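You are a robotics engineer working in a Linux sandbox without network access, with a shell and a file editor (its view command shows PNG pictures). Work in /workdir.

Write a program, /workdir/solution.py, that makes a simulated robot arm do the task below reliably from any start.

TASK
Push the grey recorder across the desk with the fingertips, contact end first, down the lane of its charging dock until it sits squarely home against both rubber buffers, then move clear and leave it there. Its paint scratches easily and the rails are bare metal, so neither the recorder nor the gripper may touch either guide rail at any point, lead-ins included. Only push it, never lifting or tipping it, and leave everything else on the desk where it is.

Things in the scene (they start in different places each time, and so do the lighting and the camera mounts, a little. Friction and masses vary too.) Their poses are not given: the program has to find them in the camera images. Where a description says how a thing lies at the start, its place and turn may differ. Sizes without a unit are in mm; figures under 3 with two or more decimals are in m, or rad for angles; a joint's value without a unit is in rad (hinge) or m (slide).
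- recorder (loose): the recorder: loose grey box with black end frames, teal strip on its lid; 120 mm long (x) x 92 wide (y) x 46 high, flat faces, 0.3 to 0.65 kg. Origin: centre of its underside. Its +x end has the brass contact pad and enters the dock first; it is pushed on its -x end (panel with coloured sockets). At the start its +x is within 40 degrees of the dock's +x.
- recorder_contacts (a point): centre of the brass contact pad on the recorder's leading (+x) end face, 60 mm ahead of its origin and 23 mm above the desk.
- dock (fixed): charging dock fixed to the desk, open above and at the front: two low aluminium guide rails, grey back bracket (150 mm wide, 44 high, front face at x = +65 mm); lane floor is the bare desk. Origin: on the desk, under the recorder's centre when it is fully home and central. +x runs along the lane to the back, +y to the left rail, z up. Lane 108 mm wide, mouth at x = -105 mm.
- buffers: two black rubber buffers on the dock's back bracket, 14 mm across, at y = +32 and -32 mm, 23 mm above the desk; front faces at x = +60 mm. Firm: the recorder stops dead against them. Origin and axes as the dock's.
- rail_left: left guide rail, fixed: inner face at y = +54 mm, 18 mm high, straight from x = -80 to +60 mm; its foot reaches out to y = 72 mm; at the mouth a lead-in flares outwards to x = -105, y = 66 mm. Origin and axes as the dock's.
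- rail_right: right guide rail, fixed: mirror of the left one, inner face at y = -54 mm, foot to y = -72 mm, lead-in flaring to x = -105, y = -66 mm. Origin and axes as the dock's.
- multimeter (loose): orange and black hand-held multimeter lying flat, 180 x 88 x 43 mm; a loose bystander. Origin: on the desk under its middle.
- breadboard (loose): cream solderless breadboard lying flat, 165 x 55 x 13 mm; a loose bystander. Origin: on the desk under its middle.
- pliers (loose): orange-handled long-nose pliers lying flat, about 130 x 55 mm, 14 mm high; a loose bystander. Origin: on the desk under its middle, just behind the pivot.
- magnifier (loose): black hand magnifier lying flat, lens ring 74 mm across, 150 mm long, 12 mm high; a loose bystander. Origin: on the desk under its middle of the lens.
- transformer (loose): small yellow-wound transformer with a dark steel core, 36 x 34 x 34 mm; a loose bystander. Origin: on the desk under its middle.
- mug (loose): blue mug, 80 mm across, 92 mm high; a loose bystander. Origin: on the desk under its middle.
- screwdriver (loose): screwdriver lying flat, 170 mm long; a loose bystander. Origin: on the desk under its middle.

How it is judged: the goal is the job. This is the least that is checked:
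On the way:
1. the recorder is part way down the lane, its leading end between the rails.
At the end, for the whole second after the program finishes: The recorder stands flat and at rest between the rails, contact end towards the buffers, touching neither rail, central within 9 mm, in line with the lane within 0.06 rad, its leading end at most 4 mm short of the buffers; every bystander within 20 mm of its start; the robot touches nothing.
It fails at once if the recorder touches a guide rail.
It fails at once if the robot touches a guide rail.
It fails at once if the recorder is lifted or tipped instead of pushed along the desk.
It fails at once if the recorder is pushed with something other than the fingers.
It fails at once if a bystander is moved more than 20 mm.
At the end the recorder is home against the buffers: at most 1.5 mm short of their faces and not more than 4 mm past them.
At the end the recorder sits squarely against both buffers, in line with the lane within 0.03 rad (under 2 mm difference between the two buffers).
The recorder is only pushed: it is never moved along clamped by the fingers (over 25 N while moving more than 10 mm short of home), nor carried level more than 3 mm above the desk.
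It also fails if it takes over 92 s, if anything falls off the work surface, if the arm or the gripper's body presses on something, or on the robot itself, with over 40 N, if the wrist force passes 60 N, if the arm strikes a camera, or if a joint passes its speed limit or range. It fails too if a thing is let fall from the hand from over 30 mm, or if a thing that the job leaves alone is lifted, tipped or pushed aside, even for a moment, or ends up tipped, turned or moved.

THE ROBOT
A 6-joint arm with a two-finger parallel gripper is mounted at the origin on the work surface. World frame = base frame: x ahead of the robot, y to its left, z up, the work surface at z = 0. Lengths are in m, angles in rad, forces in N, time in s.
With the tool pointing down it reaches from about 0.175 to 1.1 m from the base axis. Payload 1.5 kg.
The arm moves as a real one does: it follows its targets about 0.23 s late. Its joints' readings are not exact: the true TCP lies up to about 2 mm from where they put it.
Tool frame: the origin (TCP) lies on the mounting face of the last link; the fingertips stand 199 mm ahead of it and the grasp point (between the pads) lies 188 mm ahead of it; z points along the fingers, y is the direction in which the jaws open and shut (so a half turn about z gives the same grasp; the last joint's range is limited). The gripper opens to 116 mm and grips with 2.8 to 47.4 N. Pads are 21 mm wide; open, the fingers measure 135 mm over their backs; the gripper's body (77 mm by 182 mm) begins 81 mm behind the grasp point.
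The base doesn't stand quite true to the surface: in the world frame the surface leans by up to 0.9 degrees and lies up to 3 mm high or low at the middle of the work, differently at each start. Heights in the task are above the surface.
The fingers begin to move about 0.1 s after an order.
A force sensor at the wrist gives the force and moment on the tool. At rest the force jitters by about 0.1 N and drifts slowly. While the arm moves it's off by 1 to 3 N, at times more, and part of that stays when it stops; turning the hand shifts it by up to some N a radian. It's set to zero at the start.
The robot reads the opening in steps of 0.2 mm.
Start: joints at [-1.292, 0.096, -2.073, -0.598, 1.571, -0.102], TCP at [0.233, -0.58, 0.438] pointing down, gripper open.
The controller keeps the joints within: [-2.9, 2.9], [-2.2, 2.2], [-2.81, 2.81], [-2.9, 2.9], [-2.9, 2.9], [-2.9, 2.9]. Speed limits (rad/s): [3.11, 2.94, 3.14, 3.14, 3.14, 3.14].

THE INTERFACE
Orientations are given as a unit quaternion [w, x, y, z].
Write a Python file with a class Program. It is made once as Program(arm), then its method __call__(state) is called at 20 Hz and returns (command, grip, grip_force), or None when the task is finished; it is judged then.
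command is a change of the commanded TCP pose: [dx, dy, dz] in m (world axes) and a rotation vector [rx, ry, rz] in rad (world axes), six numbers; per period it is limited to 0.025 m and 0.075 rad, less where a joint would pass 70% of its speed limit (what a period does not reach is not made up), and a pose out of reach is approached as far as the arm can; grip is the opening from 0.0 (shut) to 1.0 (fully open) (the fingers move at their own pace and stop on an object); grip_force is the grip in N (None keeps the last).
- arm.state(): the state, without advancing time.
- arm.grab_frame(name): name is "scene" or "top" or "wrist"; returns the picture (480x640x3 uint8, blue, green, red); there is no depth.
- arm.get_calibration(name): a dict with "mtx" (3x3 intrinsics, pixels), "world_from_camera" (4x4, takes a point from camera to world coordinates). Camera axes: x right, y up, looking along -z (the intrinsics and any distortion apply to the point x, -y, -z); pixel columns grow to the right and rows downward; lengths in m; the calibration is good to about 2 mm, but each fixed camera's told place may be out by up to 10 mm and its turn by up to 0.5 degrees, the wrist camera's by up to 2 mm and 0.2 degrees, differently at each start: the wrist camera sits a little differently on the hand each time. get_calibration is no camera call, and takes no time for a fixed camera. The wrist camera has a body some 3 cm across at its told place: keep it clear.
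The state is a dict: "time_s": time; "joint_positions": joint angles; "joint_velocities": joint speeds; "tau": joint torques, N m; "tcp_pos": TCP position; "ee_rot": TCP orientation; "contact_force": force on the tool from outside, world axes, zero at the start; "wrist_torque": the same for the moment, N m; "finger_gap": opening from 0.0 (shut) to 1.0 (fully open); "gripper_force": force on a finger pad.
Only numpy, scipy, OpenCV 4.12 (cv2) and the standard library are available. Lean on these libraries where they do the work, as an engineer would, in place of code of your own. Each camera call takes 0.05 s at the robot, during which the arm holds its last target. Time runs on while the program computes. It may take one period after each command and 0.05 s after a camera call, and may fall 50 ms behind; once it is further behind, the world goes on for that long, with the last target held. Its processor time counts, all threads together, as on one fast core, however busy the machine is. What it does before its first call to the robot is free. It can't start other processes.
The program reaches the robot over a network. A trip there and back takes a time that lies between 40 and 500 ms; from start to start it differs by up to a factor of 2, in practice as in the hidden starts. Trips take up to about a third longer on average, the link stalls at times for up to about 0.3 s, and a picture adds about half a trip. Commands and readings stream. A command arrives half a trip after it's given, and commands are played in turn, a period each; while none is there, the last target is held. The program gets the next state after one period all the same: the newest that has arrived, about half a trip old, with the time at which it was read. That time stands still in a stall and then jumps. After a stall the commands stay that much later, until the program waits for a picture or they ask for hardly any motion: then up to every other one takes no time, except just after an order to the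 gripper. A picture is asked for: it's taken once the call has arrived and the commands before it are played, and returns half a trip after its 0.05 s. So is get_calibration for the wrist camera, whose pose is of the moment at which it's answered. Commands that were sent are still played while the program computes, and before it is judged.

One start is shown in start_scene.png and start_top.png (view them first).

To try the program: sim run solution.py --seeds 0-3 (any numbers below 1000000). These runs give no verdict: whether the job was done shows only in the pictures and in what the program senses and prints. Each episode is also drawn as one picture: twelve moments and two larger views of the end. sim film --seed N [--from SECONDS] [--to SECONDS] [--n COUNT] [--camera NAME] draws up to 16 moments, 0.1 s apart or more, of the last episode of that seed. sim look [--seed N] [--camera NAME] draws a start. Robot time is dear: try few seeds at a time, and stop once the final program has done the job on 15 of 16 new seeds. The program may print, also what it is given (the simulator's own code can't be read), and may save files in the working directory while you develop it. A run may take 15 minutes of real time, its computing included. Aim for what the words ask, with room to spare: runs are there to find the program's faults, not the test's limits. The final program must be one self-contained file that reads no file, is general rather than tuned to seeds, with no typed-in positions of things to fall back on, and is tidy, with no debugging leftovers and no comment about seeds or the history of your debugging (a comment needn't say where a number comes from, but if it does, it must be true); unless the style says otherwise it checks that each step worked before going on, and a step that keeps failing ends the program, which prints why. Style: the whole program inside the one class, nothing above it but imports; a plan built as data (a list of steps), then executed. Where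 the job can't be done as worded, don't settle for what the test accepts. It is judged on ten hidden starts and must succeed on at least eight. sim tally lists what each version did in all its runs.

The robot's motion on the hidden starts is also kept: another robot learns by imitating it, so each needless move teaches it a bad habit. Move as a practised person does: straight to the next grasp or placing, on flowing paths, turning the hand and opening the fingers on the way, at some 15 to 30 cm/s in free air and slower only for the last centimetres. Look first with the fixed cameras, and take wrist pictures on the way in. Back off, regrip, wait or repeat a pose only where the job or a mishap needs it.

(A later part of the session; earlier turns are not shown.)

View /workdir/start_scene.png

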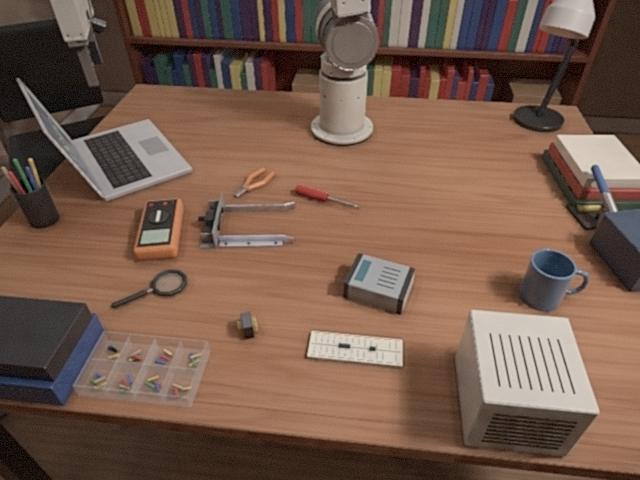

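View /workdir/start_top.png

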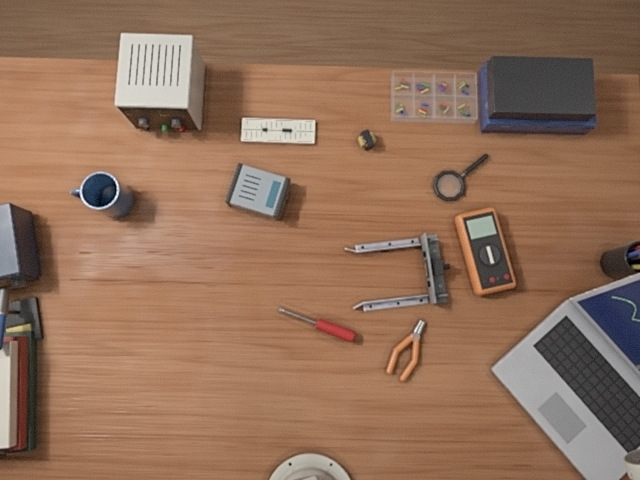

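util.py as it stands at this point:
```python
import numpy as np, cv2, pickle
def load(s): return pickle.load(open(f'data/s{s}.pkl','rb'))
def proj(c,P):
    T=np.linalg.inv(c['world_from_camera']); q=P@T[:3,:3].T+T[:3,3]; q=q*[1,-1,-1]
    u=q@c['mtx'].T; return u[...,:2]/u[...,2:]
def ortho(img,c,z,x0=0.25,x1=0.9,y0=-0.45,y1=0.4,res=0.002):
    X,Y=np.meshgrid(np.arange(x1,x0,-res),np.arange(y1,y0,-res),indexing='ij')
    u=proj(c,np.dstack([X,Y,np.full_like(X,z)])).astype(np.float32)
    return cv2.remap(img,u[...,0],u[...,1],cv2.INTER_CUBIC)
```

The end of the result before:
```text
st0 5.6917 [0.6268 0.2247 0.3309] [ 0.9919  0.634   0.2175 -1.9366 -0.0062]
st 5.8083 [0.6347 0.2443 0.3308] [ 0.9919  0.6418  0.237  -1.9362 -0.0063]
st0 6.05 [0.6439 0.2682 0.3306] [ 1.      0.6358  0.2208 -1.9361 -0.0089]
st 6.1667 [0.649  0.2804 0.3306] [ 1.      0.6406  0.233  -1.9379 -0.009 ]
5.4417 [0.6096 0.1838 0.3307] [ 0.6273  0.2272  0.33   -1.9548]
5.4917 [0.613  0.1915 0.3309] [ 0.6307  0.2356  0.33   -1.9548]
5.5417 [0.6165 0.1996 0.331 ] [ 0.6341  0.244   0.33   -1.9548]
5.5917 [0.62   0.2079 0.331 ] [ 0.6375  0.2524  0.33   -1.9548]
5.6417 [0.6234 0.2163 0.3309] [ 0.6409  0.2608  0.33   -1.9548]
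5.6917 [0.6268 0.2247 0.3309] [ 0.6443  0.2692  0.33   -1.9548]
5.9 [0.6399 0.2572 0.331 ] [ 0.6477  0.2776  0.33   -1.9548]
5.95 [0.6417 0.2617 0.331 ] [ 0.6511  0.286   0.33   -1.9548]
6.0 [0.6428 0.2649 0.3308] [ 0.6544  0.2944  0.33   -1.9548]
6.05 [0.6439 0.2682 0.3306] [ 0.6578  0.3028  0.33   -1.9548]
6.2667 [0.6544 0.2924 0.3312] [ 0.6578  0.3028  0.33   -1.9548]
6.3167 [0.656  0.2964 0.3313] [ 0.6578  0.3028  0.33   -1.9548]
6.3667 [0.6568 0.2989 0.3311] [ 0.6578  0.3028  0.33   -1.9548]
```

```bash
cd /workdir; cat > solution.py <<'E'
import cv2
import numpy as np
from scipy import ndimage
from scipy.interpolate import BSpline, interp1d
from scipy.optimize import least_squares
from scipy.spatial.transform import Rotation


class Program:
    """Pushes the recorder into its dock with two spread fingertips.

    Two fingertips flat against a face steer the box as if it were fixed to the hand, as long as
    the push stays within their friction cone and its line of force passes between them. The
    planner looks for one such stroke on the rear face. Only where there is none does a stroke on
    a long side first bring the recorder in front of the lane.

    A planar pose is (x, y, yaw). The recorder, its tracks and the obstacle maps are in the dock's
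    frame. A hand pose is (x, y, yaw, z) of the TCP in the world, with the tool pointing down.
    """

    class Mishap(Exception):
        """A step did not work; the job may be taken up again from where the recorder stands."""

    class Hopeless(Exception):
        """The job cannot be done."""

    PERIOD = 0.05
    ATTEMPTS = 3
    PICTURE_AGE = 0.085          # how much older a picture is than the state that follows it

    # Recorder and hand.
    HALF_LENGTH, HALF_WIDTH, HEIGHT = 0.060, 0.046, 0.046
    FINGER_LENGTH, PAD_HALF_WIDTH, FINGER_THICKNESS, FULL_GAP = 0.199, 0.0105, 0.010, 0.116
    BODY_HALF_SIZE = (0.039, 0.091)
    LAST_JOINT_LIMIT = 2.7

    # Faces to push on: direction of the push in the recorder's frame, distance of the face from
    # the centre, finger gap, and the sideways drift allowed per unit of advance.
    FACES = {
        "rear": dict(heading=0.0, depth=HALF_LENGTH, gap=0.062, drift=0.30),
        "left": dict(heading=-np.pi / 2, depth=HALF_WIDTH, gap=0.080, drift=0.22),
        "right": dict(heading=np.pi / 2, depth=HALF_WIDTH, gap=0.080, drift=0.22),
    }
    FRICTION_RADIUS = 0.065      # ratio of the desk's friction moment to its friction force
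    STANDOFF = 0.012             # the fingers come down this far from the face

    # Fingertip heights above the desk.
    PUSH_HEIGHT, GATE_HEIGHT, HOP_HEIGHT, SAFE_HEIGHT, LOOK_HEIGHT = 0.029, 0.062, 0.080, 0.118, 0.160

    # Places of the recorder's centre along the lane.
    ENTRY_X, MOUTH_CHECK_X, LANE_CHECK_X, SLOW_X = -0.165, -0.185, -0.055, -0.006

    # Speeds (m/s); a turn counts as its arc at TURN_ARM.
    AIR_SPEED, LOOK_SPEED, PUSH_SPEED, LANE_SPEED, TOUCH_SPEED = 0.27, 0.09, 0.10, 0.055, 0.04
    SEAT_SPEED, CREEP_SPEED = 0.015, 0.004
    ACCELERATION, TURN_ARM = 0.6, 0.2
    SEAT_FORCE, BUMP_FORCE = 4.0, 15.0

    # Obstacle maps.
    MAP_CELL, MAP_ORIGIN, MAP_SHAPE = 0.002, np.array([-0.75, -0.5]), (500, 500)

    # Bluish patches on the wood, as (x0, x1, y0, y1), for finding the two things.
    PATTERNS = {
        "recorder": dict(height=0.043, radius=0.075, patches=[
            (-0.060, 0.060, -0.047, 0.047), (0.026, 0.044, -0.030, 0.030)]),
        "dock": dict(height=0.008, radius=0.120, patches=[
            (-0.080, 0.065, 0.054, 0.072), (-0.080, 0.065, -0.072, -0.054),
            (-0.105, -0.080, 0.058, 0.064), (-0.105, -0.080, -0.064, -0.058),
            (0.065, 0.105, -0.075, 0.075)]),
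    }
    RAIL_OUTLINE = np.array([(-0.105, 0.066), (-0.080, 0.054), (0.060, 0.054), (0.060, 0.072),
                             (-0.080, 0.072), (-0.105, 0.070)])

    def __init__(self, arm):
        cv2.setNumThreads(1)
        self.edges = {"recorder": self.recorder_edges(), "dock": self.dock_edges()}
        self.arm = arm
        self.state = None
        self.history = []                 # (time, *hand pose) as read
        self.hand = None                  # commanded hand pose
        self.velocity = np.zeros(4)       # its rate of change
        self.grip = 1.0
        self.dock = self.dock_level = None            # world pose; desk height there
        self.recorder = self.start_level = None       # pose; (x, desk height) where it was met
        self.track = None                 # poses the recorder is still to pass through
        self.hold = None                  # planar pose of the hand in the recorder's frame
        self.job = self.run()

    def __call__(self, state):
        self.note(state)
        return next(self.job, None)

    # ------------------------------------------------------------------ the plan

    def run(self):
        try:
            self.survey()
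            for attempt in range(self.ATTEMPTS):
                try:
                    if attempt:
                        yield from self.withdraw()
                        self.relocate()
                    for step, *arguments in self.make_plan():
                        yield from step(*arguments)
                    print("The recorder is home.")
                    return
                except self.Mishap as mishap:
                    print(f"Mishap: {mishap}")
            yield from self.withdraw()
            raise self.Hopeless(f"{self.ATTEMPTS} attempts failed")
        except self.Hopeless as reason:
            print(f"Stopped: {reason}")

    def make_plan(self):
        """The steps from where the recorder stands to the end of the job."""
        strokes = self.plan_strokes()
        plan = [(self.inspect_dock, *strokes[0])] if self.dock_level is None else []
        for face, track in strokes:
            plan += [(self.reach, face, track), (self.touch, face)]
            if face == "rear":
                for left in self.checkpoints(track):
                    plan += [(self.push, left, self.LANE_SPEED), (self.check_hold,)]
            else:
                plan += [(self.push, 1, 0.0)]
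        return plan + [(self.seat,), (self.withdraw,), (self.confirm,)]

    def checkpoints(self, track):
        """Where to look during the last stroke, as numbers of track poses still to go."""
        along = self.lengths(track[:, :2])
        if track[0, 0] > self.LANE_CHECK_X - 0.025:
            return []
        lane = along[-1] + self.LANE_CHECK_X
        mouth = max(along[-1] + self.MOUTH_CHECK_X, 0.025)
        count = int(np.ceil(mouth / 0.13))
        stops = [s for s in np.linspace(0, mouth, count + 1)[1:] if s < lane - 0.03] + [lane]
        return [len(track) - np.searchsorted(along, stop) for stop in stops]

    # ------------------------------------------------------------------ the steps

    def survey(self):
        """Find the dock, the recorder and whatever else is on the desk from above."""
        self.hand = np.array(self.history[-1][1:])
        self.wrist_zero = (self.state["joint_positions"][5] + self.hand[2]
                           - np.arctan2(self.hand[1], self.hand[0]))
        wrist = self.arm.get_calibration("wrist")
        tool = np.eye(4)
        tool[:3, :3] = self.rotation(self.state).as_matrix()
        tool[:3, 3] = self.state["tcp_pos"]
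        self.wrist_mtx = wrist["mtx"]
        self.tool_from_camera = np.linalg.inv(tool) @ wrist["world_from_camera"]

        top = self.arm.get_calibration("top")
        view = self.make_view(self.arm.grab_frame("top"), top["mtx"], top["world_from_camera"])
        middle = self.on_desk(view, np.array(view["size"]) / 2)
        poses = {}
        for name in ("dock", "recorder"):
            rough = self.match(view, name, np.r_[middle, self.hand[2]], 0.5, np.pi, 0.005)
            poses[name] = None if rough is None else self.locate(view, name, rough, 0.015)
            if poses[name] is None:
                raise self.Hopeless(f"the top camera does not show the {name}")
        self.dock = poses["dock"][:3]
        self.recorder = self.relative(self.dock, poses["recorder"])
        self.maps = self.map_obstacles(view)

    def inspect_dock(self, face, track):
        """Fly over the dock on the way in and measure it with the wrist camera."""
        self.grip = self.FACES[face]["gap"] / self.FULL_GAP
        goal = self.compose(self.dock, self.compose(track[0], self.hold_for(face, track[0])))
        before, after = (np.linalg.norm(p[:2] - self.dock[:2]) for p in (self.hand, goal))
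        yaw = self.hand[2] + (goal[2] - self.hand[2]) * before / (before + after)
        over = self.compose(np.r_[self.dock[:2], yaw], [-self.tool_from_camera[0, 3], 0, 0])
        over = np.r_[over, self.FINGER_LENGTH + self.LOOK_HEIGHT]
        way = self.unit(self.unit(over[:2] - self.hand[:2]) + self.unit(goal[:2] - over[:2]))
        way = np.r_[way, 0, 0]
        path = self.rounded([self.hand, over - 0.08 * way, over + 0.025 * way], 0.075)
        slow = self.lengths(path[::-1])[::-1] < 0.025
        yield from self.travel(path, np.where(slow, self.LOOK_SPEED, self.AIR_SPEED), self.LOOK_SPEED)
        found = self.locate(self.wrist_view(), "dock", self.dock, 0.03)
        if found is None:
            raise self.Mishap("the wrist camera does not show the dock")
        self.dock, self.dock_level = found[:3], found[3]

    def reach(self, face, track):
        """Bring the fingertips to just above a face, and see where the recorder really is."""
        self.hold = self.hold_for(face, track[0])
        spot = self.compose(track[0], self.hold + self.backwards(face, self.STANDOFF))
        route = np.linspace(self.relative(self.dock, self.hand)[:2], spot[:2], 20)
        clear = self.clearance("tall", route).min() > 0.08
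        if self.tip_height() < self.GATE_HEIGHT:
            height = self.HOP_HEIGHT if clear else self.SAFE_HEIGHT
            points = self.way_up(height)
        else:
            height = self.SAFE_HEIGHT
            points = [self.hand, self.hand + 0.5 * self.velocity]
        self.grip = self.FACES[face]["gap"] / self.FULL_GAP
        points += [self.hand_at(spot, height), self.hand_at(spot, self.GATE_HEIGHT)]
        yield from self.travel(self.rounded(points, 0.045), self.AIR_SPEED, self.LOOK_SPEED)
        found = self.locate(self.wrist_view(), "recorder", self.compose(self.dock, track[0]), 0.02)
        if found is None:
            raise self.Mishap("the recorder is not in front of the fingers")
        self.recorder = self.relative(self.dock, found)
        self.start_level = self.start_level or (min(self.recorder[0], self.ENTRY_X), found[3])
        self.track = self.bend(track, self.recorder)

    def touch(self, face):
        """Come down beside the face and meet it."""
        spot = self.compose(self.track[0], self.hold + self.backwards(face, self.STANDOFF))
        contact = self.compose(self.track[0], self.hold)
        path = self.rounded([self.hand, self.hand_at(spot, self.HEIGHT),
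                             self.hand_at(spot, self.PUSH_HEIGHT),
                             self.hand_at(contact, self.PUSH_HEIGHT)], 0.008)
        yield from self.travel(path, self.LOOK_SPEED, self.TOUCH_SPEED)

    def push(self, left, end_speed):
        """Push along the track until the given number of its poses is left."""
        leg, self.track = self.track[:len(self.track) - left + 1], self.track[-left:]
        path = self.hand_at(self.compose(leg, self.hold), self.PUSH_HEIGHT)
        in_lane = (leg[:, 0] > self.ENTRY_X) & (np.abs(leg[:, 1]) < 0.02)
        yield from self.travel(path, np.where(in_lane, self.LANE_SPEED, self.PUSH_SPEED), end_speed)
        self.recorder = self.track[0]

    def check_hold(self):
        """See how the recorder sits on the fingertips and between the rails, and steer for it."""
        view = self.wrist_view()
        found = self.locate(view, "recorder", self.compose(view["hand"], self.inverse(self.hold)))
        if found is None:
            raise self.Mishap("the recorder has left the fingertips")
        face = self.relative(view["hand"], self.compose(found, [-self.HALF_LENGTH, 0, 0]))
        if np.any(np.abs(face - [self.PAD_HALF_WIDTH, 0, 0]) > [0.007, 0.016, 0.06]):
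            raise self.Mishap("the recorder has slipped on the fingertips")
        face[2] = np.clip(face[2], -0.008, 0.008)    # pushing on will square it to the fingers
        self.hold = self.inverse(self.compose(face, [self.HALF_LENGTH, 0, 0]))
        if self.recorder[0] > self.LANE_CHECK_X - 0.02:
            rails = self.locate(view, "dock", self.dock)
            if rails is None:
                print("The rails are hard to see; keeping the earlier measurement of the dock.")
            else:
                self.dock = rails[:3]
        self.recorder = self.relative(self.dock, self.compose(self.hand, self.inverse(self.hold)))
        self.track = self.bend(self.track, self.recorder)
        yield from ()

    def seat(self):
        """Push the last stretch, ever slower, until the buffers push back."""
        left = max(np.count_nonzero(self.track[:, 0] > self.SLOW_X), 1)
        yield from self.push(left, self.SEAT_SPEED)
        lane = np.array([np.cos(self.dock[2]), np.sin(self.dock[2]), 0])
        sliding = self.state["contact_force"] @ lane
        x = self.recorder[0]
        while sliding - self.state["contact_force"] @ lane < self.SEAT_FORCE:
            if x > 0.008:
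                raise self.Mishap("the buffers were not felt where they should be")
            step = self.PERIOD * (self.SEAT_SPEED if x < -0.001 else self.CREEP_SPEED)
            x += step
            yield self.command(self.hand + step * np.r_[lane, 0])
        self.velocity = np.zeros(4)
        self.recorder = np.zeros(3)

    def withdraw(self):
        """Let go of the recorder and rise clear of it."""
        if self.tip_height() < self.SAFE_HEIGHT - 0.01:
            path = self.rounded(self.way_up(self.SAFE_HEIGHT), 0.02)
            yield from self.travel(path, self.AIR_SPEED, 0.0, guarded=False)

    def confirm(self):
        """Check in one picture that the recorder stands square against the buffers."""
        view = self.wrist_view()
        dock = self.locate(view, "dock", self.dock, 0.015)
        recorder = self.locate(view, "recorder", self.dock, 0.015)
        if dock is None or recorder is None:
            raise self.Mishap("the recorder cannot be seen in the dock")
        x, y, yaw = self.relative(dock, recorder)
        print(f"Recorder in the dock: {x * 1e3:+.1f} mm along, {y * 1e3:+.1f} mm across, {yaw:+.3f} rad")
        if x < -0.0015 or abs(yaw) > 0.02:
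            raise self.Mishap("the recorder is not squarely home")
        yield from ()

    def relocate(self):
        """Find the recorder again after a mishap."""
        if self.start_level is not None:
            found = self.locate(self.wrist_view(), "recorder", self.compose(self.dock, self.recorder), 0.05)
            if found is None:
                raise self.Hopeless("the recorder is lost from sight")
            self.recorder = self.relative(self.dock, found)

    # ------------------------------------------------------------------ planning the strokes

    def plan_strokes(self):
        """A list of (face, track) that takes the recorder home, with as few strokes as will do."""
        start = self.recorder
        lane = np.linspace([max(start[0], self.ENTRY_X), 0, 0], [0, 0, 0], 84)
        if start[0] > self.ENTRY_X - 0.01 and abs(start[1]) < 0.015:
            return [("rear", self.bend(lane, start))]
        lane[:, 0] = np.linspace(self.ENTRY_X, 0, len(lane))
        outline = self.box_points(self.HALF_LENGTH, self.HALF_WIDTH)
        if self.clearance("things", self.place(lane, outline)).min() < 0.003:
            raise self.Hopeless("something stands in the lane or its mouth, and must not be moved")
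        sides = ["left", "right"] if start[1] > 0 else ["right", "left"]
        options = []
        for faces in (["rear"], [sides[0], "rear"], [sides[1], "rear"]):
            shortfall, tracks = self.shape_strokes(start, faces)
            tracks[-1] = np.vstack([tracks[-1], lane[1:]])
            options.append((shortfall, list(zip(faces, tracks))))
            if shortfall < 0.4:
                break
        shortfall, strokes = min(options, key=lambda option: option[0])
        if shortfall > 1:
            raise self.Hopeless("there is no way to push the recorder to the lane past the other things")
        return strokes

    def shape_strokes(self, start, faces):
        """Optimise one spline per face from the start to the lane's entry.

        Returns the shortfall (0 keeps every wanted margin, 1 uses one up) and the tracks.
        """
        entry = np.array([self.ENTRY_X, 0.0, 0.0])
        count, scale = 7, np.array([1, 1, 1 / self.FRICTION_RADIUS])
        knots = np.r_[0, 0, 0, np.linspace(0, 1, count - 2), 1, 1, 1]
        stops = [start, entry]
        if len(faces) == 2:
            stops.insert(1, np.array([min(start[0], self.ENTRY_X - 0.06), 0.0, 0.0]))
        guess = np.vstack([np.linspace(a, b, count)[1:] for a, b in zip(stops, stops[1:])])
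        free = np.ones(guess.shape, bool)
        free[-1], free[-2, 1:] = False, False        # the last spline ends along the lane
        guess[-2, 1:] = 0

        def tracks_of(batch, samples):
            points = np.repeat(guess[None] / scale, len(batch), 0)
            points[:, free] = batch
            points = np.concatenate([np.tile(start, (len(batch), 1, 1)), points * scale], 1)
            basis = BSpline.design_matrix(np.linspace(0, 1, samples), knots, 3).toarray()
            return [basis @ points[:, k * (count - 1):][:, :count] for k in range(len(faces))]

        def residuals(batch):
            parts = []
            for face, track in zip(faces, tracks_of(batch, 20)):
                moves, slips, lacks = self.judge(face, track)
                effort = 1.5 if face == "rear" else 1.0
                parts += [moves * [0.12, 0.2 * effort, 0.2 * effort], np.diff(moves, axis=1) * 0.4,
                          slips * 6, lacks * 0.008]
            return np.hstack([part.reshape(len(batch), -1) for part in parts])

        def jacobian(x):
            values = residuals(np.vstack([x, x + 1e-5 * np.eye(len(x))]))
            return (values[1:] - values[0]).T / 1e-5

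        best = least_squares(lambda x: residuals(x[None])[0], (guess / scale)[free], jacobian,
                             x_scale=0.02, ftol=1e-3, gtol=None, max_nfev=60).x[None]
        tracks = tracks_of(best, 120)
        verdicts = [self.judge(face, track) for face, track in zip(faces, tracks)]
        shortfall = max(max(slips.sum() / 0.005, lacks.max()) for _, slips, lacks in verdicts)
        return shortfall, [track[0] for track in tracks]

    def judge(self, face, tracks):
        """For a batch of tracks: the moves in the face's frame, by how much they overtax the
        fingertips (m), and what share of each safety margin is used up."""
        spec, radius = self.FACES[face], self.FRICTION_RADIUS
        steps = np.diff(tracks, axis=1)
        heading = tracks[:, :-1, 2] + steps[..., 2] / 2 + spec["heading"]
        ahead = steps[..., 0] * np.cos(heading) + steps[..., 1] * np.sin(heading)
        aside = steps[..., 1] * np.cos(heading) - steps[..., 0] * np.sin(heading)
        moment = spec["depth"] * aside + radius ** 2 * steps[..., 2]
        moves = np.stack([ahead, aside, radius * steps[..., 2]], -1)
        slips = np.stack([np.abs(aside) - spec["drift"] * ahead,
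                          (np.abs(moment) - spec["gap"] / 2 * ahead) / spec["depth"]], -1)

        hold = self.hold_for(face, tracks[0, 0])
        landing = self.compose(tracks[:, :1], hold + self.backwards(face, self.STANDOFF))
        hands = np.concatenate([landing, self.compose(tracks[:, 1:], hold)], 1)
        box = self.place(tracks, self.box_points(self.HALF_LENGTH, self.HALF_WIDTH))
        fingers = self.place(hands, self.box_points(self.PAD_HALF_WIDTH, spec["gap"] / 2 + self.FINGER_THICKNESS))
        body = self.place(hands, self.box_points(*self.BODY_HALF_SIZE, spacing=0.03))
        lacks = []
        for name, points, wanted, least in (("things", box, 0.018, 0.003), ("rails", box, 0.019, 0.009),
                                            ("tall", fingers, 0.018, 0.003), ("high", body, 0.025, 0.005)):
            room = self.clearance(name, points).min(-1)
            if points is box:                        # where it stands now is close enough
                room += np.maximum(wanted - room[:, :1], 0) * np.exp(-self.lengths(tracks[0, :, :2]) / 0.02)
            lacks.append((wanted - room) / (wanted - least))
        lacks.append((np.abs(self.last_joint(hands)) - self.LAST_JOINT_LIMIT) / 0.1)
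        return moves, np.maximum(slips, 0), np.maximum(np.stack(lacks, -1), 0)

    def bend(self, track, start):
        """Shift the beginning of a track onto the recorder's real pose, and check the result."""
        along = self.lengths(track[:, :2])
        error = start - track[0]
        length = along[-1]
        if np.allclose(track[-1], 0):                # be back on course before the lane narrows
            length = min(max(length - 0.135, 0.045), max(length + self.SLOW_X, 0.002))
        share = np.clip(along / length, 0, 1)
        bent = track + np.outer(0.5 + 0.5 * np.cos(np.pi * share), error)
        box = self.place(bent, self.box_points(self.HALF_LENGTH, self.HALF_WIDTH))
        if abs(error[1]) > 0.004 + 0.2 * length or abs(error[2]) > 0.04 + 2 * length:
            raise self.Mishap("the recorder is too far off its track")
        if self.clearance("rails", box).min() < 0.0025:
            raise self.Mishap("the recorder would come too close to a rail")
        return bent

    def hold_for(self, face, pose):
        """The hand's pose in the recorder's frame with the fingertips on a face."""
        spec = self.FACES[face]
        hold = self.backwards(face, spec["depth"] + self.PAD_HALF_WIDTH)
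        if face != "rear":
            holds = [hold + [0, 0, turn] for turn in (np.pi / 2, -np.pi / 2)]
            hold = min(holds, key=lambda h: abs(self.last_joint(self.compose(pose, h))))
        return hold

    def backwards(self, face, distance):
        heading = self.FACES[face]["heading"]
        return -distance * np.array([np.cos(heading), np.sin(heading), 0])

    def last_joint(self, poses):
        """About where the last joint stands with the hand at poses given in the dock's frame."""
        world = self.compose(self.dock, poses)
        return self.wrist_zero + np.arctan2(world[..., 1], world[..., 0]) - world[..., 2]

    def clearance(self, name, points):
        cells = (points - self.MAP_ORIGIN) / self.MAP_CELL
        return ndimage.map_coordinates(self.maps[name], np.moveaxis(cells, -1, 0), order=1, mode="nearest")

    # ------------------------------------------------------------------ moving

    def note(self, state):
        self.state = state
        if not self.history or state["time_s"] > self.history[-1][0]:
            axis = self.rotation(state).as_matrix()[:, 0]
            yaw = np.arctan2(axis[1], axis[0])
            if self.history:
                yaw = self.history[-1][3] + self.wrap(yaw - self.history[-1][3])
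            x, y, z = state["tcp_pos"]
            self.history.append((state["time_s"], x, y, yaw, z))

    def command(self, pose):
        change = pose - self.hand
        self.hand, self.velocity = pose, change / self.PERIOD
        return [change[0], change[1], change[3], 0.0, 0.0, change[2]], self.grip, 20.0

    def travel(self, path, speed, end_speed, guarded=True):
        """Follow a path of hand poses within the speed and acceleration limits."""
        metric = np.array([1, 1, self.TURN_ARM, 1])
        along = self.lengths(path * metric)
        if along[-1] < 1e-4:
            return
        grid = np.linspace(0, along[-1], int(along[-1] / 0.002) + 3)
        keep = np.r_[True, np.diff(along) > 1e-9]
        pose_at = interp1d(along[keep], path[keep], axis=0, fill_value="extrapolate")
        tangent = np.gradient(pose_at(grid) * metric, grid, axis=0)
        bend = np.linalg.norm(np.gradient(tangent, grid, axis=0), axis=1)
        limit = np.interp(grid, along, np.broadcast_to(speed, along.shape))
        limit = np.minimum(limit ** 2, 2 * self.ACCELERATION / (bend + 1e-6))
        limit[0] = min(limit[0], np.sum((self.velocity * metric) ** 2))
        limit[-1] = min(limit[-1], end_speed ** 2)
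        reachable = limit + 2 * self.ACCELERATION * np.abs(grid[:, None] - grid)
        speeds = np.sqrt(reachable.min(1))
        times = np.r_[0, np.cumsum(2 * np.diff(grid) / (speeds[1:] + speeds[:-1]))]
        ticks = np.linspace(0, times[-1], int(np.ceil(times[-1] / self.PERIOD)) + 1)[1:]
        for pose in pose_at(np.interp(ticks, times, grid)):
            if guarded and np.linalg.norm(self.state["contact_force"]) > self.BUMP_FORCE:
                self.velocity = np.zeros(4)
                raise self.Mishap("the hand met something it should not have")
            yield self.command(pose)
        if end_speed == 0:
            self.velocity = np.zeros(4)

    def way_up(self, height):
        """Waypoints that back off the recorder's face and rise to a fingertip height."""
        away = self.unit(self.hand[:2] - self.compose(self.dock, self.recorder)[:2])
        rise = self.tip_height()
        off = self.hand + np.r_[0.008 * away, 0, 0.001]
        return [self.hand, off, off + [0, 0, 0, height - rise]]

    def hand_at(self, poses, height):
        """Hand poses for planar poses in the dock's frame and a fingertip height."""
        z = self.desk_level(poses[..., 0]) + height + self.FINGER_LENGTH
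        return np.concatenate([self.compose(self.dock, poses), np.asarray(z)[..., None]], -1)

    def tip_height(self):
        return self.hand[3] - self.FINGER_LENGTH - self.desk_level(self.relative(self.dock, self.hand)[0])

    def desk_level(self, x):
        """Height of the desk along the lane, from the measurements made so far."""
        dock_level = self.dock_level or 0.0
        start_x, start_level = self.start_level or (self.ENTRY_X, dock_level)
        return np.interp(x, [start_x, 0], [start_level, dock_level])

    def rounded(self, points, radius):
        """A polyline of hand poses with its corners rounded."""
        metric = np.array([1, 1, self.TURN_ARM, 1])
        points = np.array(points) * metric
        t = np.linspace(0, 1, 25)[:, None]
        path = [points[:1]]
        for k in range(1, len(points) - 1):
            ends = []
            for other in (k - 1, k + 1):
                leg = points[other] - points[k]
                share = 1.0 if other in (0, len(points) - 1) else 0.5
                ends.append(points[k] + leg * min(share, radius / (np.linalg.norm(leg) + 1e-9)))
            path += [np.linspace(path[-1][-1], ends[0], 25),
                     (1 - t) ** 2 * ends[0] + 2 * t * (1 - t) * points[k] + t ** 2 * ends[1]]
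        path.append(np.linspace(path[-1][-1], points[-1], 25))
        return np.vstack(path) / metric

    # ------------------------------------------------------------------ seeing

    def make_view(self, image, mtx, world_from_camera):
        colour = cv2.GaussianBlur(image.astype(np.float32), (0, 0), 0.8) + 6
        blue, green, red = cv2.split(colour)
        camera = mtx @ np.diag([1.0, -1.0, -1.0]) @ np.linalg.inv(world_from_camera)[:3]
        return dict(colour=colour, red=red, warmth=cv2.log(red / blue), camera=camera, size=image.shape[1::-1])

    def wrist_view(self):
        """A wrist picture, placed where the hand was when it was exposed."""
        image = self.arm.grab_frame("wrist")
        self.note(self.arm.state())
        recent = np.array(self.history[-12:])
        hand = np.array([np.interp(recent[-1, 0] - self.PICTURE_AGE, recent[:, 0], column)
                         for column in recent.T[1:]])
        turn = Rotation.from_euler("z", hand[2] - recent[-1, 3])
        tool = np.eye(4)
        tool[:3, :3] = (turn * self.rotation(self.state)).as_matrix()
        tool[:3, 3] = hand[[0, 1, 3]]
        return dict(self.make_view(image, self.wrist_mtx, tool @ self.tool_from_camera), hand=hand[:3])

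    @staticmethod
    def project(view, xy, z):
        camera = view["camera"]
        pixel = xy @ camera[:, :2].T + np.asarray(z)[..., None] * camera[:, 2] + camera[:, 3]
        return pixel[..., :2] / pixel[..., 2:]

    @staticmethod
    def on_desk(view, pixel):
        point = np.linalg.solve(view["camera"][:, [0, 1, 3]], np.r_[pixel, 1])
        return point[:2] / point[2]

    @staticmethod
    def sample(image, pixels, outside=None):
        border = cv2.BORDER_REPLICATE if outside is None else cv2.BORDER_CONSTANT
        return cv2.remap(image, pixels.astype(np.float32), None, cv2.INTER_LINEAR,
                         borderMode=border, borderValue=outside or 0)

    def locate(self, view, name, guess, doubt=0.0):
        """World pose (x, y, yaw, z) of a thing near a guess, or None if it is not there."""
        if doubt:
            guess = self.match(view, name, guess, doubt, 0.04 + 4 * doubt, 0.0025)
        return None if guess is None else self.fit_edges(view, name, guess)

    def match(self, view, name, guess, shift, turn, cell):
        """Best planar pose of a thing's colour pattern within a shift and a turn of a guess."""
        pattern = self.PATTERNS[name]
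        half, reach = int(pattern["radius"] / cell), int(shift / cell)
        grid = np.dstack(np.mgrid[-half - reach:half + reach + 1, -half - reach:half + reach + 1]) * cell
        plan = -self.sample(view["warmth"], self.project(view, self.place(guess, grid), pattern["height"]))
        window = grid[reach:-reach, reach:-reach]
        best = (0.0, None)
        for yaw in np.linspace(-turn, turn, 2 * int(np.ceil(turn / (15 * cell))) + 1):
            x, y = np.moveaxis(self.place(np.array([0, 0, -yaw]), window), -1, 0)
            template = sum(np.clip(np.minimum(x - x0, x1 - x) / cell + 0.5, 0, 1)
                           * np.clip(np.minimum(y - y0, y1 - y) / cell + 0.5, 0, 1)
                           for x0, x1, y0, y1 in pattern["patches"])
            scores = cv2.matchTemplate(plan, template.astype(np.float32), cv2.TM_CCOEFF_NORMED)
            _, score, _, (column, row) = cv2.minMaxLoc(scores)
            if score > best[0]:
                best = (score, np.r_[grid[row + half, column + half], yaw])
        return self.compose(guess, best[1]) if best[0] > 0.5 else None

    def fit_edges(self, view, name, guess):
        """Refine a pose by drawing the thing's model edges onto the picture's edges."""
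        pose = np.r_[guess[:3], 0.0]
        for reach in (0.009, 0.004, 0.002):
            edges = self.edges[name]
            edges = edges[edges[:, 6] >= reach]
            points, heights, normals = edges[:, :2], edges[:, 2], edges[:, 3:5]
            offsets = np.linspace(-reach, reach, 31)
            probes = points[:, None] + offsets[:, None] * normals[:, None]
            pixels = self.project(view, self.place(pose, probes), pose[3] + heights[:, None])
            red = self.sample(view["red"], pixels, np.nan)
            profile = np.where(edges[:, 5:6] > 0, self.sample(view["warmth"], pixels, np.nan),
                               red / red.mean(1, keepdims=True))
            shown = np.isfinite(profile).all(1)
            slope = np.gradient(np.nan_to_num(profile), offsets, axis=1)
            peak = slope.max(1)
            near = np.abs(offsets - offsets[slope.argmax(1), None]) < 0.002
            weight = near * np.maximum(slope - 0.5 * peak[:, None], 0) + 1e-9
            shift = weight @ offsets / weight.sum(1)
            use = shown & (peak > 20)
            if use.sum() < 20:
                return None
            seen = self.project(view, self.place(pose, points + shift[:, None] * normals), pose[3] + heights)
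            across = pixels[:, -1] - pixels[:, 0]
            across /= np.linalg.norm(across, axis=1, keepdims=True)

            def misfit(p):
                error = self.project(view, self.place(p, points), p[3] + heights) - seen
                return np.r_[(error * across).sum(1)[use], p[3] / 0.005]

            fit = least_squares(misfit, pose, loss="soft_l1", f_scale=0.4, x_scale=[1, 1, 15, 3], ftol=1e-3)
            pose = fit.x
        agreeing = np.count_nonzero(np.abs(fit.fun[:-1]) < 1.2)
        return pose if agreeing > 0.5 * shown.sum() and abs(pose[3]) < 0.02 else None

    @staticmethod
    def edge(a, b, z, normal, count, by_warmth, reach):
        """Rows (x, y, z, normal, channel, widest safe search) along an edge given in mm.
        The picture gets redder along the normal."""
        points = np.linspace(a, b, count) / 1e3
        return np.c_[points, np.tile([z / 1e3, *normal, by_warmth, reach / 1e3], (count, 1))]

    def recorder_edges(self):
        """The teal strip, the inner edges of the end frames and the five vent slots."""
        rows = []
        for s in (-1, 1):
            rows += [self.edge((35 + 9 * s, -26), (35 + 9 * s, 26), 46, (s, 0), 12, 0, 10),
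                     self.edge((29, 30 * s), (41, 30 * s), 46, (0, s), 8, 0, 10),
                     self.edge((49 * s, -38), (49 * s, 38), 46, (-s, 0), 14, 0, 10)]
            rows += [self.edge((-32, y + 1.2 * s), (-4, y + 1.2 * s), 46, (0, s), 4, 0, 5)
                     for y in range(-24, 25, 12)]
        return np.vstack(rows)

    def dock_edges(self):
        """The outline of the rails' feet and the three screws in each."""
        rows = []
        for s in (-1, 1):
            rows += [self.edge((-75, 72 * s), (55, 72 * s), 3, (0, s), 26, 1, 10),
                     self.edge((-80, 66 * s), (-80, 70 * s), 3, (-1, 0), 3, 1, 10)]
            for x in (-65, -5, 45):
                for angle in np.arange(8) * np.pi / 4:
                    normal = np.array([np.cos(angle), np.sin(angle)])
                    point = (x, 65 * s) + 3.2 * normal
                    rows.append(self.edge(point, point, 4.5, normal, 1, 0, 5))
        return np.vstack(rows)

    def map_obstacles(self, view):
        """Signed distances to the rails, to all other things, to those that may reach up to the
        fingertips ("tall") and to those that may reach up to the gripper's body ("high")."""
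        cells = np.dstack(np.indices(self.MAP_SHAPE)) * self.MAP_CELL + self.MAP_ORIGIN
        pixels = self.project(view, self.place(self.dock, cells), 0.0)
        shown = np.all((pixels >= 0) & (pixels < view["size"]), -1)
        blue, green, red = cv2.split(cv2.log(self.sample(view["colour"], pixels)))
        looks = np.dstack([red - blue, green - (red + blue) / 2, (red + green + blue) / 3])
        wood = np.median(looks[shown][::7], 0)
        like_wood = np.all(np.abs(looks - wood) < [0.55 * wood[0], 0.07, 0.7], -1).astype(np.float32)
        local = ((cv2.blur(looks * like_wood[..., None], (71, 71)) + 1e-3 * wood)
                 / (cv2.blur(like_wood, (71, 71)) + 1e-3)[..., None])
        warmth, tint, light = np.moveaxis(looks - local, -1, 0)
        odd = (warmth < -0.16) | (warmth > 0.33) | (np.abs(tint) > 0.06) | (light < -1.0)
        glare = (light > 0) & (warmth < 0) & (local[..., 0] < 0.85 * wood[0]) & (looks[..., 0] > 0.3 * wood[0])
        things = (odd & ~glare & shown).astype(np.uint8)

        def fill(mask, outline, value):
            corners = (outline - self.MAP_ORIGIN)[:, ::-1] / self.MAP_CELL
            cv2.fillPoly(mask, [np.round(corners * 16).astype(np.int32)], value, shift=4)

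        def erase(pose, x0, x1, y0, y1, height):
            corners = self.place(pose, np.array([(x0, y0), (x0, y1), (x1, y0), (x1, y1)]))
            seen = [self.on_desk(view, pixel) for z in (0.0, height) for pixel in self.project(view, corners, z)]
            outline = self.place(self.inverse(self.dock), np.array(seen)).astype(np.float32)
            fill(things, cv2.convexHull(outline)[:, 0], 0)

        erase(self.compose(self.dock, self.recorder), -0.067, 0.068, -0.053, 0.053, self.HEIGHT)
        erase(self.dock, -0.112, 0.065, 0.048, 0.079, 0.018)
        erase(self.dock, -0.112, 0.065, -0.079, -0.048, 0.018)
        erase(self.dock, 0.050, 0.130, -0.082, 0.082, 0.044)
        things = cv2.morphologyEx(things, cv2.MORPH_CLOSE, cv2.getStructuringElement(cv2.MORPH_ELLIPSE, (7, 7)))
        outlines = cv2.findContours(things, cv2.RETR_EXTERNAL, cv2.CHAIN_APPROX_NONE)[0]
        things, tall = np.zeros_like(things), np.zeros_like(things)
        for outline in (o for o in outlines if len(o) > 14):
            width, length = np.sort(cv2.minAreaRect(outline)[1]) * self.MAP_CELL
            cv2.drawContours(things, [outline], 0, 1, -1)
            if not (width < 0.07 and 0.11 < length < 0.19):     # breadboard, pliers, screwdriver
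                cv2.drawContours(tall, [outline], 0, 1, -1)

        def depth(mask):
            return cv2.distanceTransform(mask.astype(np.uint8), cv2.DIST_L2, cv2.DIST_MASK_PRECISE) * self.MAP_CELL

        high = (things > 0) & (depth(depth(things) < 0.06) < 0.11)
        rails = np.zeros_like(things)
        for side in (1, -1):
            fill(rails, self.RAIL_OUTLINE * [1, side], 1)
        masks = dict(things=(things > 0) | ~shown, tall=(tall > 0) | ~shown, high=high, rails=rails > 0)
        return {name: (depth(~mask) - depth(mask)).astype(float) for name, mask in masks.items()}

    # ------------------------------------------------------------------ geometry

    @staticmethod
    def rotation(state):
        return Rotation.from_quat(np.roll(state["ee_rot"], -1))

    @staticmethod
    def wrap(angle):
        return (angle + np.pi) % (2 * np.pi) - np.pi

    @staticmethod
    def unit(vector):
        return vector / (np.linalg.norm(vector) + 1e-12)

    @staticmethod
    def lengths(points):
        return np.r_[0, np.cumsum(np.linalg.norm(np.diff(points, axis=0), axis=1))]

    @staticmethod
    def compose(a, b):
        """The poses b, given in the frames a, in the frame that a is given in."""
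        a, b = np.asarray(a), np.asarray(b)
        cos, sin = np.cos(a[..., 2]), np.sin(a[..., 2])
        return np.stack([a[..., 0] + cos * b[..., 0] - sin * b[..., 1],
                         a[..., 1] + sin * b[..., 0] + cos * b[..., 1], a[..., 2] + b[..., 2]], -1)

    def inverse(self, pose):
        return self.compose([0, 0, -pose[2]], [-pose[0], -pose[1], 0])

    def relative(self, frame, pose):
        x, y, yaw = self.compose(self.inverse(frame), pose)
        return np.array([x, y, self.wrap(yaw)])

    @staticmethod
    def place(poses, points):
        """Every point, given in the frame of every pose, in the frame the poses are given in."""
        cos, sin = np.cos(poses[..., 2]), np.sin(poses[..., 2])
        turn = np.stack([np.stack([cos, sin], -1), np.stack([-sin, cos], -1)], -2)
        return points @ turn + poses[..., None, :2]

    @staticmethod
    def box_points(half_x, half_y, spacing=0.012):
        """Points around the outline of a rectangle."""
        corners = np.array([(1, 1), (-1, 1), (-1, -1), (1, -1), (1, 1)]) * [half_x, half_y]
        return np.vstack([np.linspace(a, b, int(np.ceil(np.linalg.norm(b - a) / spacing)), endpoint=False)
                          for a, b in zip(corners, corners[1:])])
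E
cat > off.py <<'E'
import sys,time,os
os.environ['OPENBLAS_NUM_THREADS']='1'
from util import *
from solution import Program
class Arm:
    def __init__(s,d): s.d=d
    def grab_frame(s,n): return s.d[n]
    def get_calibration(s,n): return s.d[n+'_c']
def one(seed):
    d=load(seed); p=Program(Arm(d)); p.note(d['st']); t=time.time(); p.survey(); t1=time.time()
    sh=p.shape_strokes; res=[]
    def sh2(a,f):
        r=sh(a,f); res.append((f[0],round(r[0],2))); return r
    p.shape_strokes=sh2
    try: S=p.plan_strokes()
    except p.Hopeless as e: S=[]; res.append(str(e)[:30])
    print(seed,(p.recorder*[1e3,1e3,57.3]).round(),res,round(t1-t,2),round(time.time()-t1,2))
    cells=np.dstack(np.indices(p.MAP_SHAPE))*p.MAP_CELL+p.MAP_ORIGIN
    v=p.make_view(d['top'],d['top_c']['mtx'],d['top_c']['world_from_camera'])
    im=p.sample(d['top'],p.project(v,p.place(p.dock,cells),0.))
    for n,c in (('things',(0,255,0)),('tall',(0,255,255)),('high',(0,0,255)),('rails',(255,255,255))):
        cv2.drawContours(im,cv2.findContours((p.maps[n]<0).astype(np.uint8),cv2.RETR_LIST,1)[0],-1,c,1)
    px=lambda q:np.round((q-p.MAP_ORIGIN)[...,::-1]/p.MAP_CELL).astype(np.int32)
    for f,tr in S:
        for q in tr[::24]: cv2.polylines(im,[px(p.place(q,p.box_points(.06,.046,1)))],True,(255,0,0) if f=='rear' else (255,0,255),1)
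        cv2.polylines(im,[px(tr[:,:2])],False,(255,255,255),1)
        h=p.compose(tr[0],p.hold_for(f,tr[0])+p.backwards(f,.012))
        for b in ((.0105,.045),(.039,.091)): cv2.polylines(im,[px(p.place(h,p.box_points(*b,1)))],True,(0,0,0),1)
    im=np.ascontiguousarray(np.rot90(im[40:440,70:430])); cv2.putText(im,str(seed),(5,30),0,1,(255,255,255),2)
    return im
if __name__=='__main__':
    a,b=map(int,sys.argv[1:3]); I=[one(s) for s in range(a,b)]
    while len(I)%5: I.append(I[0]*0)
    cv2.imwrite('m1.png',np.vstack([np.hstack(I[k:k+5]) for k in range(0,len(I),5)]))
E
python3 off.py 0 24
```

View /workdir/m1.png

```text
0 [-382.  162.   17.] [('rear', np.float64(0.15))] 0.23 0.04
1 [-255.  157.  -12.] [('rear', np.float64(9.81)), ('left', np.float64(0.15))] 0.2 0.12
2 [-387.   69.  -12.] [('rear', np.float64(0.15))] 0.21 0.02
3 [-196.  129.  -17.] [('rear', np.float64(17.87)), ('left', np.float64(0.15))] 0.2 0.11
4 [-201. -154.  -17.] ['something stands in the lane o'] 0.2 0.0
5 [-373. -119.   -6.] [('rear', np.float64(0.15))] 0.19 0.03
6 [-327.   80.    1.] [('rear', np.float64(0.15))] 0.19 0.03
Traceback (most recent call last):
  File "/workdir/off.py", line 32, in <module>
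    a,b=map(int,sys.argv[1:3]); I=[one(s) for s in range(a,b)]
                                   ~~~^^^
  File "/workdir/off.py", line 10, in one
    d=load(seed); p=Program(Arm(d)); p.note(d['st']); t=time.time(); p.survey(); t1=time.time()
                                                                     ~~~~~~~~^^
  File "/workdir/solution.py", line 160, in survey
    raise self.Hopeless(f"the top camera does not show the {name}")
solution.Program.Hopeless: the top camera does not show the dock
```

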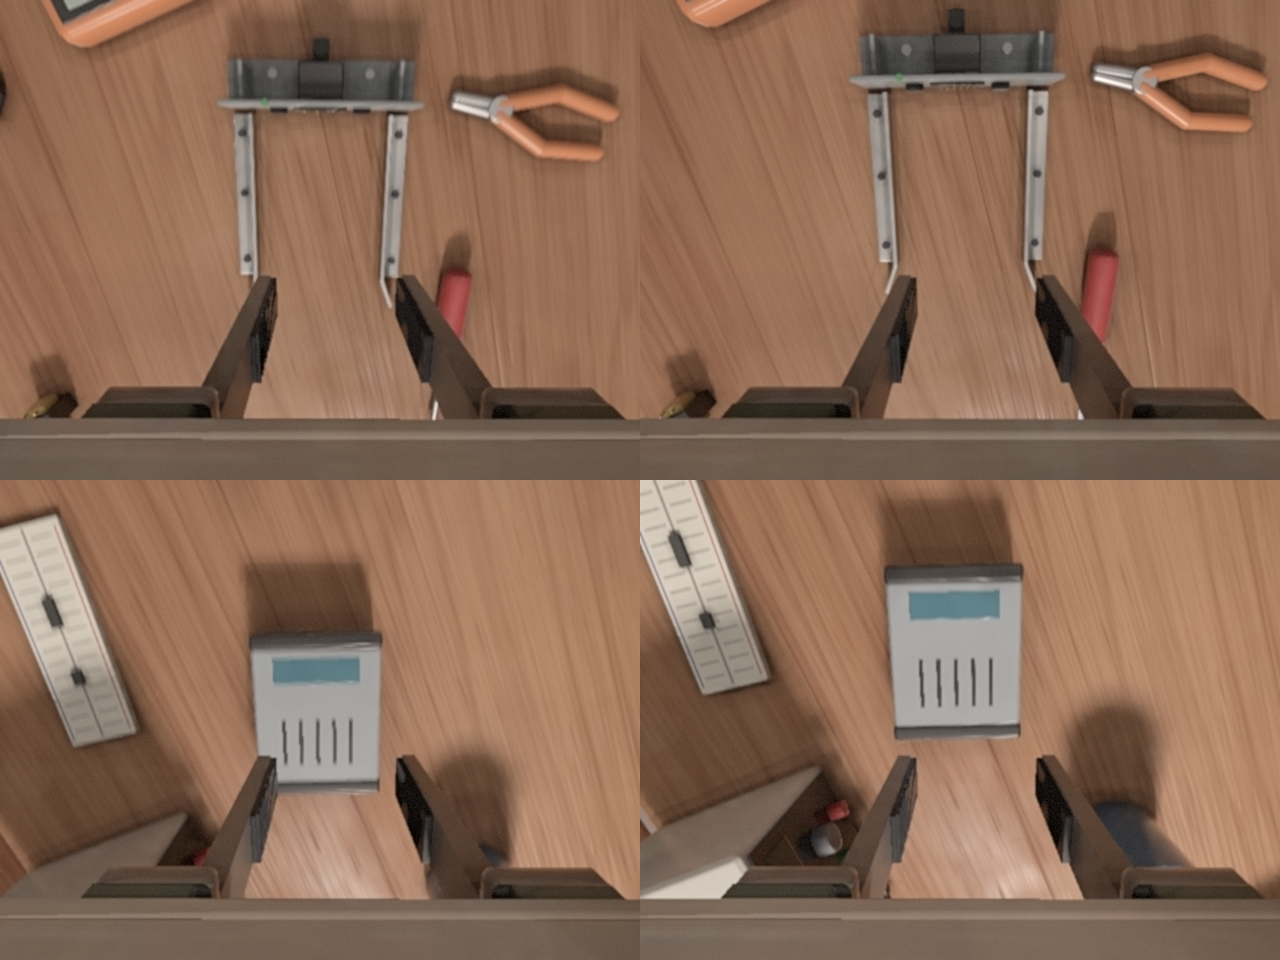

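```bash
cd /workdir; cat > dbg.py <<'E'
from off import *
import re
src=open('solution.py').read().replace("        return pose if agreeing","        print(name,(self.relative(guess,pose)*1e3).round(1),round(pose[3]*1e3,1),agreeing,use.sum(),shown.sum(),end=' | ')\n        return pose if True or agreeing")
ns={};exec(src,ns)
for s in range(24):
    d=load(s); p=ns['Program'](Arm(d)); p.note(d['st'])
    try: p.survey()
    except Exception as e: print(e,end='')
    print(s)
E
python3 dbg.py
```

```text
dock [-1.5 -2.6  0.6] 17.0 106 106 106 | recorder [  0.7   2.4 -40.4] -1.3 108 108 108 | 0
dock [-0.6 -0.5 -7.4] 15.4 106 106 106 | recorder [ 0.2  3.  12.5] -12.9 108 108 108 | 1
dock [-0.4 -3.9 10.3] 17.4 106 106 106 | recorder [ 0.8  2.1 18.7] -0.4 108 108 108 | 2
dock [-1.  -2.5 -1.7] 18.4 106 106 106 | recorder [  1.1   1.5 -33.8] -1.1 108 108 108 | 3
dock [ 3.  -2.6 -0.1] 2.6 106 106 106 | recorder [-1.6  1.1 -4.2] -11.9 108 108 108 | 4
dock [ 2.9 -0.8 24.6] 7.0 106 106 106 | recorder [-1.3  0.6 -2.8] -9.8 108 108 108 | 5
dock [ 1.7 -1.9  8.4] 10.7 106 106 106 | recorder [ -0.    0.9 -42.3] -2.6 108 108 108 | 6
dock [ 0.8 -6.5  7.2] 21.8 106 106 106 | recorder [0.1 2.1 1.5] -1.3 108 108 108 | 7
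dock [-4.2 -5.5 16.9] 26.0 106 106 106 | recorder [ 0.3 -0.1 18.8] -3.2 108 108 108 | 8
dock [ 0.3 -2.2 12.9] 10.9 106 106 106 | recorder [-0.5  2.8 27.7] -2.6 108 108 108 | 9
dock [ 1.  -1.7  2.4] 7.7 106 106 106 | recorder [ 1.1 -0.2  8.9] -0.2 108 108 108 | 10
dock [-0.8 -0.9 17.6] 10.1 106 106 106 | recorder [-1.6  2.9 -4.6] -5.4 108 108 108 | 11
dock [ 2.  -3.  11.5] 13.8 106 106 106 | recorder [ 1.1  1.3 13.2] -3.4 108 108 108 | 12
dock [ 2.2 -4.5 21.6] 20.1 105 105 106 | recorder [-0.4 -0.2 -5.7] -0.9 108 108 108 | 13
dock [ 1.1 -2.6 -2.4] 13.9 106 106 106 | recorder [ 0.1  2.5 -4.5] -7.3 108 108 108 | 14
dock [ 2.6 -3.  21.3] 9.1 105 105 106 | recorder [-0.5  0.5 24.6] -4.7 108 108 108 | 15
dock [  1.4  -3.6 -11.3] 10.8 106 106 106 | recorder [ 0.1  2.6 22.5] -7.6 108 108 108 | 16
dock [ 2.1 -2.7  0.9] 10.3 106 106 106 | recorder [ 0.5  0.1 -4.1] -5.7 108 108 108 | 17
dock [ 2.3 -0.5  5.3] 6.9 105 105 106 | recorder [-0.6  3.8 33.6] -8.6 108 108 108 | 18
dock [ 1.1 -2.7  1.8] 10.9 106 106 106 | recorder [0.3 1.5 9.6] -5.4 108 108 108 | 19
dock [-3.5 -5.6  8.5] 23.9 106 106 106 | recorder [ 0.8 -0.1 23.7] -0.8 108 108 108 | 20
dock [ 1.9 -3.3  6.8] 13.2 106 106 106 | recorder [  0.1   2.2 -24.4] -1.6 108 108 108 | 21
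dock [ 1.1 -3.3 -9.5] 13.1 106 106 106 | recorder [-1.3  3.1 19. ] -2.8 108 108 108 | 22
dock [-1.  -7.9 13.8] 23.5 106 106 106 | recorder [ 0.3  1.  23.8] -8.0 108 108 108 | 23
```

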